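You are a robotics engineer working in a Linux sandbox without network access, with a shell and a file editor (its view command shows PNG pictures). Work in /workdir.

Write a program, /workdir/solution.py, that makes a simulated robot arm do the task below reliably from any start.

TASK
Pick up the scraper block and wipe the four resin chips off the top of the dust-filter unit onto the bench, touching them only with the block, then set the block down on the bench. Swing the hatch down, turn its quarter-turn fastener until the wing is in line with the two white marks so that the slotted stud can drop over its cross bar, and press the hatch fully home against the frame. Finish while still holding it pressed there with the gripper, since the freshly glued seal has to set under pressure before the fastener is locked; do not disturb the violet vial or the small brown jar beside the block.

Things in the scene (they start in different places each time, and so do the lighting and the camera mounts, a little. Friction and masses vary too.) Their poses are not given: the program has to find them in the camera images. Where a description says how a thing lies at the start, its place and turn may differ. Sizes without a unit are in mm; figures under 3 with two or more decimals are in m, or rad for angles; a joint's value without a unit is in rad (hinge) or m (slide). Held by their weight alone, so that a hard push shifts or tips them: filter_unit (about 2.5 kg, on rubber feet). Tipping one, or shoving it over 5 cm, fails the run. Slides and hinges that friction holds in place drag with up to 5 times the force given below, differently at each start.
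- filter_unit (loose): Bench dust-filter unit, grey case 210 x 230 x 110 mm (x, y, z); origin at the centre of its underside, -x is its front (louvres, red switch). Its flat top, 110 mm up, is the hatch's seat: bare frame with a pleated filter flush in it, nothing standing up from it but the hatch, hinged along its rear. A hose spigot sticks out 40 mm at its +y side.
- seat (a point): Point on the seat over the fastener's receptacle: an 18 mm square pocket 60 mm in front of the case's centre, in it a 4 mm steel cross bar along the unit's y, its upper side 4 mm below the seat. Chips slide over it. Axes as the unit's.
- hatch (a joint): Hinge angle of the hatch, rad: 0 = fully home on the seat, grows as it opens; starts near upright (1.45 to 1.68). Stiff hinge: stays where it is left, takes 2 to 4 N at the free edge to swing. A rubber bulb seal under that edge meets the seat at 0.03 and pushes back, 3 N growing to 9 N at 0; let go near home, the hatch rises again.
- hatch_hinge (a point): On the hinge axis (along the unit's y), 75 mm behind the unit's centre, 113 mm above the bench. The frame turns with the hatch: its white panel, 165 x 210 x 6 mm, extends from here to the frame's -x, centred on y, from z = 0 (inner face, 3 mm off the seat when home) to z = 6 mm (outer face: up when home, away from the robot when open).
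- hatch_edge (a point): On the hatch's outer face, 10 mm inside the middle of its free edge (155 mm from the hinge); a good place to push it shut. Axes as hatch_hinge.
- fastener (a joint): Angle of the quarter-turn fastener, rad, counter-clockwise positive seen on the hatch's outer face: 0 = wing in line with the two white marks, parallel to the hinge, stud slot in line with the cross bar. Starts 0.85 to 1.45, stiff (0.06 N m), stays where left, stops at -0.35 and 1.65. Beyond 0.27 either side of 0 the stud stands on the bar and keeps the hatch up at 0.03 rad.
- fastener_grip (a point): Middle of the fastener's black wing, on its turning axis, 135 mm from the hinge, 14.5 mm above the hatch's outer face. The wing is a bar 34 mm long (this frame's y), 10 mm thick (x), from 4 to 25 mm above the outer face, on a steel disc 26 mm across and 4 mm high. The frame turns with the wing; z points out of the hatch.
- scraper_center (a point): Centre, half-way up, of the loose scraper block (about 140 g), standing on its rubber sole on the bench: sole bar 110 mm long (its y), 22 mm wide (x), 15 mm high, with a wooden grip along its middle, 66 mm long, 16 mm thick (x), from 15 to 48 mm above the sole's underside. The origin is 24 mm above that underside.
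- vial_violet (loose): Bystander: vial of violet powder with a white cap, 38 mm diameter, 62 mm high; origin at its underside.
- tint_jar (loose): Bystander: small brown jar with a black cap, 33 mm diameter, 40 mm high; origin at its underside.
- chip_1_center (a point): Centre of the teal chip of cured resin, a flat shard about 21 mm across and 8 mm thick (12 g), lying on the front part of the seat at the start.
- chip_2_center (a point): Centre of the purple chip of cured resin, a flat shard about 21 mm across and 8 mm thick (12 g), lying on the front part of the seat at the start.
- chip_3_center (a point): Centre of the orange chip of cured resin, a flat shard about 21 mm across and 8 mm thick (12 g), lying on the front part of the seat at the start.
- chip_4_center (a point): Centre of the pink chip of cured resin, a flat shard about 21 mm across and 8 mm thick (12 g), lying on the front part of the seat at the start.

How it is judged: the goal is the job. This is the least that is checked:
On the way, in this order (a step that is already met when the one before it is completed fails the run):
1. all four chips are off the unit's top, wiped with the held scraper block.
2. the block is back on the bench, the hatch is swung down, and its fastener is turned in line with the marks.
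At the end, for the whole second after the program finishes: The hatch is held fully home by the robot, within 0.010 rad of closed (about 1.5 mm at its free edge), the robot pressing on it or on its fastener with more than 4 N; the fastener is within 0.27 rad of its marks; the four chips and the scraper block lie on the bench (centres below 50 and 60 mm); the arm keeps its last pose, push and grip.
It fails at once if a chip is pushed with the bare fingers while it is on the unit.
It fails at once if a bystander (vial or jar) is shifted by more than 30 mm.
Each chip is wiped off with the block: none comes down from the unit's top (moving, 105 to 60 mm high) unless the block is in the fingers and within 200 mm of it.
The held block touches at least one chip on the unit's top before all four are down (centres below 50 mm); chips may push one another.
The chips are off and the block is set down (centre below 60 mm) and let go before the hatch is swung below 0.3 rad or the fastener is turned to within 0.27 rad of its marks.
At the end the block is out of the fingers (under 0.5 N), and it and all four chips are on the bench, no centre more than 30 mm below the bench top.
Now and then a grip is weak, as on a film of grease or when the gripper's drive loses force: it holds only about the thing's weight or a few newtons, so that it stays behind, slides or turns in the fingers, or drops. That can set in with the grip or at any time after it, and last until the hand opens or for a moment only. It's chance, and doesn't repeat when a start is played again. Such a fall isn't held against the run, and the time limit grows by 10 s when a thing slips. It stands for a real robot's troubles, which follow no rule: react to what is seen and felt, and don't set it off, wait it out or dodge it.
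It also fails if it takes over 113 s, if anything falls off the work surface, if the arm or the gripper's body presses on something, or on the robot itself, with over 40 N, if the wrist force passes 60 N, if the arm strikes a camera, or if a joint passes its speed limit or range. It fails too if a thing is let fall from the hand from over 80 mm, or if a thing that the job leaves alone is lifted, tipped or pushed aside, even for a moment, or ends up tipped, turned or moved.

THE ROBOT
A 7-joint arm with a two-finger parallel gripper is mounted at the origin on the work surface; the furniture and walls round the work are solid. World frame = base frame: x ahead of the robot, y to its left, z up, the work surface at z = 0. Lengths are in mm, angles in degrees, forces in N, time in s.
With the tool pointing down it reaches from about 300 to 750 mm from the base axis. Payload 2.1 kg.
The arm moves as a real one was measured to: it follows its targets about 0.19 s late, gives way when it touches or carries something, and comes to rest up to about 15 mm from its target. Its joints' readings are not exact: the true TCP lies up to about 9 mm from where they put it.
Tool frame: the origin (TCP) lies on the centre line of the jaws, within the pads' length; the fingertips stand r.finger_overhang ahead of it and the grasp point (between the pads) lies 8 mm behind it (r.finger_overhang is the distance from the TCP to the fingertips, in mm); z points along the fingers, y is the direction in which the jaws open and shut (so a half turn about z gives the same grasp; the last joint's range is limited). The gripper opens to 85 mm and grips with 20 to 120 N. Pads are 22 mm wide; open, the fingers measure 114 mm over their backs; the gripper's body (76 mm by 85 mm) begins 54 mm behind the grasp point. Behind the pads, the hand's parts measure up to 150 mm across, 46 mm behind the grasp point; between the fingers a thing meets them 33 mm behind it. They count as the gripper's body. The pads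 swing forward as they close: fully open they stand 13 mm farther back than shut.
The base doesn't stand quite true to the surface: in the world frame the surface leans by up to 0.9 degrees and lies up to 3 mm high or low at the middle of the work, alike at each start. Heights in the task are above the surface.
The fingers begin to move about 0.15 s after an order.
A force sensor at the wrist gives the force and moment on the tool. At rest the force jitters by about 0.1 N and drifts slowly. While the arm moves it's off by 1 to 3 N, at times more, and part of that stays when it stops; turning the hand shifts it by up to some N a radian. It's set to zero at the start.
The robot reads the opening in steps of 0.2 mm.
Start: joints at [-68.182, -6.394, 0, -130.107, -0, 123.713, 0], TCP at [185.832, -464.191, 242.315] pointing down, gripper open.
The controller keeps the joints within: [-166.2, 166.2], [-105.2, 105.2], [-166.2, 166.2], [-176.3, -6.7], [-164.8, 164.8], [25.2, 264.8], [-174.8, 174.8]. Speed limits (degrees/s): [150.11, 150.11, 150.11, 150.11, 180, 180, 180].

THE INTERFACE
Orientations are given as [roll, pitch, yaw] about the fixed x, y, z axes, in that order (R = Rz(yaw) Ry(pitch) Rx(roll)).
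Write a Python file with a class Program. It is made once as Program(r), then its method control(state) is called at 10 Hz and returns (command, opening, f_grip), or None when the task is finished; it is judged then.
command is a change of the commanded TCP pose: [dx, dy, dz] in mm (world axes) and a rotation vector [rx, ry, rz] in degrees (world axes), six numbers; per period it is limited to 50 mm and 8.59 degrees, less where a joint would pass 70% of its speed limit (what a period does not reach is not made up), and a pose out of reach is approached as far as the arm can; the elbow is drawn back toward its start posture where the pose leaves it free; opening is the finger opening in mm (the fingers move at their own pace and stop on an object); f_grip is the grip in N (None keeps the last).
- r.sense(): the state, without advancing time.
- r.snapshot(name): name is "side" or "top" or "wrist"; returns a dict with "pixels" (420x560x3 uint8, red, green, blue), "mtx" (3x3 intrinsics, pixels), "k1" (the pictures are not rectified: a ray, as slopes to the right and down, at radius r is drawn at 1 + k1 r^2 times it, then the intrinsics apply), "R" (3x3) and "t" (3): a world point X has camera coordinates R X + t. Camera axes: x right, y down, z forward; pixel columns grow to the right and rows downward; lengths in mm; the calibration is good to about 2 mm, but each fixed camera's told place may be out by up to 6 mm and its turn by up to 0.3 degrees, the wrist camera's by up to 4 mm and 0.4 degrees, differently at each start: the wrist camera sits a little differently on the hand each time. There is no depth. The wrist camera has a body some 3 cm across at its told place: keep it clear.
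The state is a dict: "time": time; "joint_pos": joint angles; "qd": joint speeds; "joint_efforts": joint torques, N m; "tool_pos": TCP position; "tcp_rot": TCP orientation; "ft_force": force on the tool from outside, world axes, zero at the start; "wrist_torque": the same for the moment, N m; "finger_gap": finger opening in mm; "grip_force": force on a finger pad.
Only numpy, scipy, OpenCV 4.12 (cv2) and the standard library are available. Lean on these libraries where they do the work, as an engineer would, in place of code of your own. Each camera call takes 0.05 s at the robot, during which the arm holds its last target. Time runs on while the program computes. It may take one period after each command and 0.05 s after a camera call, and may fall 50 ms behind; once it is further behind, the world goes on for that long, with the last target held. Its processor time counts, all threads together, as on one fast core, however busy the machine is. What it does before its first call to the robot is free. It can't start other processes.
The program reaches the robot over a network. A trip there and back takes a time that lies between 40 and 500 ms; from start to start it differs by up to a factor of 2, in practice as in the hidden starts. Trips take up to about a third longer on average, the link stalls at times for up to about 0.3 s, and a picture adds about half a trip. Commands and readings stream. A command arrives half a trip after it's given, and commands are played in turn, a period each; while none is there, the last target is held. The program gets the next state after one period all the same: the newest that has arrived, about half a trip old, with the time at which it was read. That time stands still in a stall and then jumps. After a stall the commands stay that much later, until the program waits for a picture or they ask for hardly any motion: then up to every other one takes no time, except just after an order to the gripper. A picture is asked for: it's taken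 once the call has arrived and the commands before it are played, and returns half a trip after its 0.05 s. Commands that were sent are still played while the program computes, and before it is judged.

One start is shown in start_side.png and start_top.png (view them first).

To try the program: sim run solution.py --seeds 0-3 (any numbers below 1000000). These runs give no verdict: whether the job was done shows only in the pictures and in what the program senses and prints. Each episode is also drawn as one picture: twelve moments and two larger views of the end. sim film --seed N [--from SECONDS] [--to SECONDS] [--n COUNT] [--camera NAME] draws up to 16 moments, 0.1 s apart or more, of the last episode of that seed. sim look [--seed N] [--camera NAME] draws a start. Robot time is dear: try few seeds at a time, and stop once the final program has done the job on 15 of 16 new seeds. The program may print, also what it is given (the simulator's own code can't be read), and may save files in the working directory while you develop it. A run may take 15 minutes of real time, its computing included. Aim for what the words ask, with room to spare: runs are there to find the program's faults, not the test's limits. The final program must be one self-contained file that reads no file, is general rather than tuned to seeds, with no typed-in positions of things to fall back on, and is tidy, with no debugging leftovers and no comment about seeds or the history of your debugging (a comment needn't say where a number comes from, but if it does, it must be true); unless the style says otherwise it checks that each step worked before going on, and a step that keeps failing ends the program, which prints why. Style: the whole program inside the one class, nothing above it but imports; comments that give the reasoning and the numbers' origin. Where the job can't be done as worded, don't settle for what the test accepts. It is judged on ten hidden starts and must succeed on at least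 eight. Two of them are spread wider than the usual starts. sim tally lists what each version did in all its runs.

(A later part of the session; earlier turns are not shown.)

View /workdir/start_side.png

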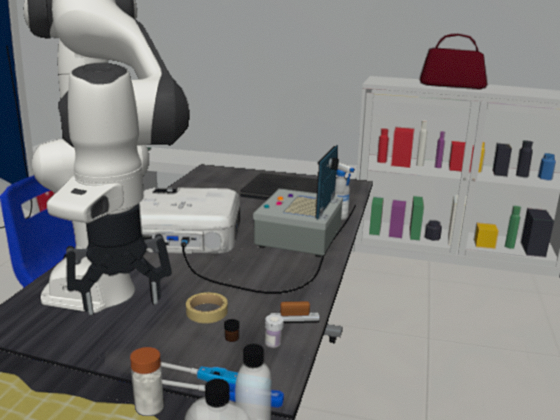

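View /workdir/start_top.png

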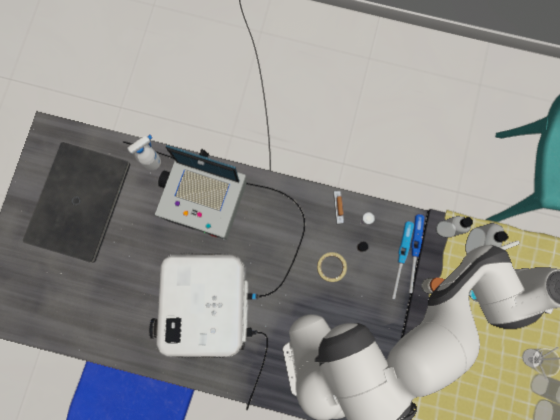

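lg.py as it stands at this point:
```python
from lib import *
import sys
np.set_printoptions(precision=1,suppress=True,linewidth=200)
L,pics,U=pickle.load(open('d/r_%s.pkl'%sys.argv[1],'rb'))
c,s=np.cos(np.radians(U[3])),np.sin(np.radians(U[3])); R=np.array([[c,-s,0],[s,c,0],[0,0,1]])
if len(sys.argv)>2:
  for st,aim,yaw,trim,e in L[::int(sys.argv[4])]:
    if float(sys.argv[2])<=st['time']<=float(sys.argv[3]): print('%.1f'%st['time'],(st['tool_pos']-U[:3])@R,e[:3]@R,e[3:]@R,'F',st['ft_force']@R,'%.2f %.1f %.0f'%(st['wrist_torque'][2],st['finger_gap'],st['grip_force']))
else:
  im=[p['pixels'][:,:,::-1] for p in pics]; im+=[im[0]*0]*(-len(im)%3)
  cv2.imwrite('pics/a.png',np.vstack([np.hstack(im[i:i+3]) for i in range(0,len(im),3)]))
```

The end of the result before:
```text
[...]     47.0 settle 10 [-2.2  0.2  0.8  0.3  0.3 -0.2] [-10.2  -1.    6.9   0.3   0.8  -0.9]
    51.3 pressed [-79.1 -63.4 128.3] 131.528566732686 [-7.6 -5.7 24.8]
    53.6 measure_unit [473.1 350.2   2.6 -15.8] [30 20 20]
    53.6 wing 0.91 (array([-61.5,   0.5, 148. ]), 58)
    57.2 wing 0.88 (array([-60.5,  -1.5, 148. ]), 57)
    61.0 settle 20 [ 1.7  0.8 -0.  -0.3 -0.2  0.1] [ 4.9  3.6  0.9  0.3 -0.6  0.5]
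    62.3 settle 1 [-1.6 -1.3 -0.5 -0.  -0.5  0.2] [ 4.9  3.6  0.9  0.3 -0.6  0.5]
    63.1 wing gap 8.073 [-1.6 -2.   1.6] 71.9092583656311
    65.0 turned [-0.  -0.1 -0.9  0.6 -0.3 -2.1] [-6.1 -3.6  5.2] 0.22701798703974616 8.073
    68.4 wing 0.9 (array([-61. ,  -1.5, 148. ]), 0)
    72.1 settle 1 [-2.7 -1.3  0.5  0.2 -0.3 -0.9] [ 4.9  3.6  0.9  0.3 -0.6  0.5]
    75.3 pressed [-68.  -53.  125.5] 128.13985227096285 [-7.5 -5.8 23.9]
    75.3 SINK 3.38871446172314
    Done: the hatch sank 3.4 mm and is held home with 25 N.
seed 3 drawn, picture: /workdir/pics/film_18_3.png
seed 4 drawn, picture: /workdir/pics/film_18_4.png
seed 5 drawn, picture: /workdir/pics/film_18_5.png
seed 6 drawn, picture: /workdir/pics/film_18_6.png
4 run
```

```bash
cd /workdir; sed -i 's/\[3:13\]/[5:16]/' dev.txt; python3 lg.py 9216116228 48.2 50.4 1|cut -c1-28,62-; echo; python3 lg.py 9216116228 69.2 72 1|cut -c1-28,62-; echo;  python3 lg.py 9216116227 36 52 3; sim film --seed 6 --from 37 --to 77 --n 16 --camera wrist
```

```text
48.3 [-74.  -62.8 132.2] [   F [-0.8 -0.3  2.1] 0.01 -0.0 1
48.4 [-74.1 -62.8 131.3] [   F [-1.9 -2.   6.3] 0.00 -0.0 3
48.5 [-74.1 -62.8 131.2] [   F [-2.  -2.   7.6] 0.02 -0.0 4
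48.6 [-74.1 -62.8 131.1] [   F [-2.4 -2.7  9.1] 0.02 -0.0 4
48.7 [-74.2 -62.8 131. ] [   F [-2.7 -3.4 11. ] 0.02 -0.0 5
48.8 [-74.2 -62.8 130.8] [   F [-3.3 -4.1 12.9] 0.01 -0.0 6
48.9 [-74.2 -62.7 130.7] [   F [-3.6 -4.6 14.8] 0.01 -0.0 7
49.0 [-74.2 -62.7 130.6] [   F [-3.9 -5.3 16.5] 0.02 -0.0 8
49.1 [-74.2 -62.7 130.5] [   F [-4.5 -5.8 18.3] 0.02 -0.0 9
49.2 [-74.2 -62.7 130.4] [   F [-4.5 -6.  18.9] 0.01 -0.0 9
49.3 [-74.2 -62.7 130.4] [   F [-4.6 -6.2 19.2] 0.02 -0.0 10
49.4 [-74.2 -62.7 130.4] [   F [-4.7 -6.3 19.6] 0.02 -0.0 10
49.5 [-74.2 -62.7 130.4] [   F [-4.7 -6.3 19.9] 0.02 -0.0 10
49.6 [-74.2 -62.7 130.4] [   F [-4.7 -6.4 20. ] 0.02 -0.0 10
49.7 [-74.2 -62.7 130.4] [   F [-4.8 -6.6 20. ] 0.02 -0.0 10
49.8 [-74.2 -62.7 130.3] [   F [-4.8 -6.6 20.3] 0.01 -0.0 10
49.9 [-74.2 -62.7 130.3] [   F [-4.8 -6.7 20.3] 0.01 -0.0 10
50.0 [-74.2 -62.7 130.3] [   F [-4.9 -6.6 20.5] 0.01 -0.0 10
50.1 [-74.2 -62.7 130.3] [   F [-4.8 -6.7 20.5] 0.02 -0.0 10
50.2 [-74.2 -62.7 130.3] [2..8 -6.7 20.7] 0.02 -0.0 10
50.3 [-74.2 -62.7 130.3] [ 1[-4.8 -6.7 20.7] 0.02 -0.0 10
50.4 [-74.2 -62.7 130.4] [ 0[-4.4 -5.8 16.3] 0.02 -0.0 8

69.2 [-70.6 -56.7 141.8] [ 0[-0.1  0.2  0.1] 0.00 0.0 0
69.3 [-70.5 -56.6 141.8] [ 0[-0.   0.2  0.1] 0.00 0.0 0
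69.5 [-70.5 -56.6 141.8] [ 0[-0.1  0.3  0.2] 0.00 0.0 0
69.5 [-70.4 -56.5 141.9] [   F [-0.2  0.2  0.2] 0.00 0.0 0
69.7 [-70.3 -56.3 141.5] [   F [-0.1  0.   0.5] 0.01 0.0 0
69.8 [-70.3 -56.4 140.1] [   F [-0.   0.6  0.5] -0.00 0.0 0
69.8 [-70.4 -56.5 138. ] [   F [-0.  -0.   0.1] 0.00 0.0 0
70.0 [-70.4 -56.7 135.5] [   F [-0.2  0.6  0.3] -0.00 0.0 0
70.0 [-70.4 -56.7 133.3] [   F [-0.2  0.4  0.5] 0.00 0.0 0
70.2 [-70.4 -56.7 131. ] [   F [-1.  -1.3  5.9] 0.02 0.0 3
70.2 [-70.4 -56.6 130.9] [   F [-1.1 -1.3  5.1] 0.01 -0.0 3
70.3 [-70.4 -56.6 130.9] [   F [-1.6 -2.   6.8] 0.02 -0.0 3
70.5 [-70.4 -56.7 130.7] [   F [-1.8 -2.1  7.2] 0.02 -0.0 3
70.5 [-70.5 -56.7 130.2] [   F [-1.8 -2.1  7.9] 0.01 -0.0 4
70.7 [-70.5 -56.7 129.7] [   F [-1.9 -2.1  8.5] 0.00 -0.0 4
70.8 [-70.6 -56.7 129.1] [   F [-2.2 -2.6  9.6] 0.01 -0.0 5
70.8 [-70.7 -56.7 128.3] [   F [-2.4 -2.9 10.7] 0.01 -0.0 5
71.0 [-70.7 -56.7 127.5] [   F [-2.5 -3.1 11.8] -0.00 -0.0 6
71.0 [-70.7 -56.7 127. ] [   F [-3.7 -4.8 16.4] 0.01 0.0 8
71.2 [-70.7 -56.7 127. ] [   F [-3.6 -4.9 16.3] 0.01 0.0 8
71.2 [-70.7 -56.7 126.9] [   F [-4.2 -5.7 18.4] 0.01 0.0 9
71.3 [-70.8 -56.7 126.8] [   F [-4.8 -6.5 20.2] 0.02 0.0 10
71.4 [-70.8 -56.6 126.9] [   F [-4.7 -6.4 20.5] 0.02 0.0 10
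71.5 [-70.8 -56.6 126.8] [   F [-4.8 -6.6 20.9] 0.02 0.0 10
71.6 [-70.8 -56.6 126.8] [   F [-4.8 -6.7 21. ] 0.02 0.0 11

36.2 [128.5 -56.9 270.1] [-6.5  0.2 -2. ] [-0.2 -0.1 -1. ] F [-0.6  0.1  0.4] -0.01 0.0 0
36.5 [129.  -57.2 269.9] [-14.6   0.5  -0.1] [-0.   0.  -0.9] F [-0.6 -0.   0. ] -0.02 0.0 0
36.8 [127.5 -55.5 269.7] [-20.8  -1.2   1.4] [ 0.1  0.1 -1.1] F [-0.7 -0.  -0.3] -0.01 0.0 0
37.1 [121.6 -53.6 270. ] [-22.6  -3.    2.1] [ 0.3  0.1 -1.2] F [-0.5 -0.4  0.4] -0.01 0.0 0
37.4 [114.3 -54.1 271.9] [-23.   -2.6   0.7] [ 0.5  0.3 -1.2] F [-0.  -0.4  0. ] -0.01 0.0 0
37.7 [107.1 -54.4 272.8] [-23.6  -2.2  -0.1] [ 0.6  0.4 -1.3] F [-0.3 -0.  -0. ] -0.02 0.0 0
38.0 [ 99.6 -54.7 273.1] [-23.8  -1.9  -0.7] [ 0.7  0.5 -1.3] F [-0.7  0.2  0.1] -0.01 0.0 0
38.3 [ 92.1 -54.9 273.2] [-24.   -1.7  -1.5] [ 0.8  0.5 -1.3] F [-0.1 -0.1  0.1] -0.02 0.0 0
38.6 [ 90.3 -54.9 273.2] [-28.3  -1.7 -12. ] [ 0.5  1.1 -1.2] F [ 3.3  0.4 -0.3] -0.03 0.0 2
38.9 [ 90.  -54.9 273.2] [-33.6  -1.7 -24.2] [ 0.   1.7 -1. ] F [6.  0.  2.6] -0.05 -0.0 3
39.2 [ 87.7 -54.6 272.2] [-36.5  -2.  -36.6] [-0.5  2.3 -0.9] F [ 6.4 -0.5  6.4] -0.06 -0.0 3
39.5 [ 82.2 -52.7 261.7] [-40.3  -3.9 -29.4] [-0.7  2.6 -0.9] F [6.5 0.3 6.9] -0.08 -0.0 4
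39.8 [ 77.6 -52.  251.6] [-46.1  -4.5 -24.1] [-0.8  2.7 -0.9] F [6.5 0.  7.6] -0.06 0.0 4
40.1 [ 68.  -51.8 249.9] [-47.1  -4.8 -28.6] [-0.8  2.7 -1. ] F [ 6.4 -0.4  9. ] -0.05 0.0 4
40.4 [ 55.5 -51.4 246.1] [-44.3  -5.1 -32. ] [-0.7  2.7 -1. ] F [ 4.9 -0.2  9.1] -0.05 -0.0 4
40.7 [ 43.7 -51.1 239.8] [-41.4  -5.4 -33.9] [-0.6  2.6 -1.1] F [ 3.8 -0.3  8.9] -0.04 -0.0 4
41.0 [ 32.5 -50.9 232.6] [-38.3  -5.6 -35.9] [-0.6  2.4 -1.1] F [3.8 0.6 9.3] -0.02 -0.0 4
41.3 [ 21.2 -50.6 223.7] [-34.   -5.8 -36.9] [-0.4  2.3 -1.2] F [1.9 0.6 9.1] -0.02 -0.0 4
41.6 [ 10.8 -50.4 213.8] [-29.5  -6.  -37.6] [-0.4  2.  -1.2] F [1.3 0.5 9.5] -0.02 -0.0 4
41.9 [  1.3 -50.2 203. ] [-24.9  -6.3 -38. ] [-0.3  1.8 -1.3] F [-0.5  0.7  9.3] -0.01 -0.0 4
42.2 [ -7.8 -50.  192.5] [-19.4  -6.4 -39.1] [-0.3  1.6 -1.3] F [-1.7  0.6  9. ] -0.01 -0.0 3
42.5 [-15.1 -49.9 182.7] [-14.5  -6.5 -41.2] [-0.6  1.6 -1.3] F [-1.7  2.1  8. ] -0.01 -0.0 3
42.8 [-21.4 -49.7 171.5] [ -9.3  -6.7 -42.1] [-0.6  1.5 -1.3] F [-2.5  2.3  7.7] -0.01 -0.0 3
43.1 [-26.9 -49.5 158.4] [ -3.9  -6.9 -37.1] [-0.5  1.2 -1.4] F [-4.6  2.2  8.1] -0.02 -0.0 3
43.4 [-30.7 -49.3 144.7] [ -0.1  -7.2 -23.4] [-0.4  1.  -1.4] F [-4.9  2.4  6.9] -0.01 -0.0 3
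43.6 [-31.9 -49.2 138.7] [  1.1  -7.3 -17.4] [-0.3  0.8 -1.5] F [-5.   2.7  6.3] -0.02 -0.0 3
44.0 [-30.8 -49.9 137.2] [ -0.   -5.8 -11.8] [-0.3  0.8 -1.3] F [-4.1  2.4  5.7] -0.02 -0.0 3
44.3 [-30.6 -50.  137.1] [-0.2 -1.9 12.8] [-0.3  0.8 -1.3] F [-4.3  2.3  5.7] -0.02 -0.0 3
44.6 [-30.6 -49.9 137.2] [-4.2 -0.7 25.8] [-0.3  0.8 -1.3] F [-4.1  1.5  4.6] -0.02 -0.0 2
44.9 [-23.2 -50.5 142.5] [-35.5  -3.9  25.7] [-0.6  1.2 -0.7] F [-1.1 -0.1 -1.2] -0.01 0.0 0
45.2 [-23.4 -47.1 160.5] [-47.3  -9.3  10.3] [-0.7  1.4 -0.9] F [ 0.2 -0.2  0.1] -0.00 0.0 0
45.5 [-40.9 -46.7 165.4] [-29.8  -9.7   5.5] [-0.5  1.3 -1.1] F [-0.2  0.4  0.1] -0.01 0.0 0
45.8 [-57.3 -50.  169.8] [-13.4  -6.4   1.1] [-0.6  1.4 -1.2] F [-1.   0.1  0.3] -0.00 0.0 0
46.1 [-58.4 -51.3 170.1] [-12.3  -5.    0.7] [-0.5  1.4 -1.2] F [-0.4  0.2 -0. ] -0.02 0.0 0
46.4 [-58.4 -51.4 170.1] [-12.2  -4.9   0.8] [-0.5  1.4 -1.2] F [-0.3  0.1 -0.1] -0.01 0.0 0
46.7 [-61.9 -53.7 169.2] [-8.8 -2.7  1.7] [-0.1  0.9 -0.7] F [-0.5  0.1 -0.6] -0.01 0.0 0
47.0 [-68.5 -55.9 170.1] [-2.2 -0.5 -1.4] [ 0.2  0.4 -0.2] F [-0.5 -0.2 -0.3] -0.00 0.0 0
47.3 [-70.3 -56.3 170.5] [-0.4 -0.  -8.5] [ 0.1  0.2 -0.1] F [-0.4 -0.1 -0.3] -0.01 0.0 0
47.6 [-72.6 -57.1 170.5] [  1.9   0.8 -15. ] [ 0.1 -0.1  0.1] F [-0.4  0.1  0.1] -0.01 0.0 0
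47.9 [-75.1 -60.5 166.8] [  4.4   4.2 -17.9] [ 0.5 -0.3  0.1] F [-0.6  0.3 -0.2] -0.00 0.0 0
48.2 [-77.5 -63.9 163.2] [  6.8   7.6 -20.9] [ 0.9 -0.6  0.1] F [-1.   0.1  0.4] -0.02 0.0 0
48.5 [-78.4 -65.1 158. ] [  7.7   8.7 -22.3] [ 1.1 -0.7  0.1] F [-0.6  0.3  0.7] -0.01 0.0 0
48.8 [-78.4 -65.1 151.2] [  7.8   8.7 -22.1] [ 1.1 -0.8  0.1] F [-0.7 -0.  -0.4] -0.01 0.0 0
49.1 [-78.5 -65.  144.4] [  7.8   8.6 -21.9] [ 1.1 -0.8  0.1] F [-0.7  0.1 -0.2] -0.02 0.0 0
49.4 [-78.5 -64.9 140.8] [  7.8   8.5 -24.9] [ 1.  -0.8  0.1] F [-1.4 -1.2  4.3] -0.01 -0.0 2
49.7 [-78.9 -64.9 138.2] [  8.2   8.6 -28.9] [ 0.9 -0.7  0.1] F [-1.9 -1.   4.7] -0.00 -0.0 2
50.0 [-79.6 -64.8 131.2] [  8.9   8.5 -28.5] [ 0.9 -0.8  0. ] F [-1.4 -1.2  4.3] -0.00 -0.0 2
50.3 [-79.7 -64.8 129.9] [  9.    8.4 -33.8] [ 0.9 -0.8  0.1] F [-3.2 -3.1 10.8] -0.00 -0.0 5
50.6 [-79.7 -64.8 129.5] [  9.    8.4 -38.4] [ 0.8 -0.7  0.1] F [-4.5 -5.  16.3] 0.01 -0.0 8
50.9 [-79.8 -64.8 129.1] [  9.1   8.4 -39.2] [ 0.7 -0.7  0.1] F [-5.4 -6.7 21.3] 0.02 -0.0 11
51.2 [-79.8 -64.8 128.9] [  9.1   8.4 -39.2] [ 0.7 -0.7  0.1] F [-6.  -7.5 24.3] 0.03 -0.0 12
51.5 [-79.8 -64.8 128.9] [  6.4   5.9 -12.4] [ 0.7 -0.7  0.1] F [-6.3 -7.8 25. ] 0.02 -0.0 13
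51.8 [-79.8 -64.8 129.1] [ 1.4  1.3 36.5] [ 0.7 -0.7  0.1] F [-4.7 -5.7 18. ] 0.01 -0.0 9
picture: /workdir/pics/part_0_6.png
```

View /workdir/pics/part_0_6.png

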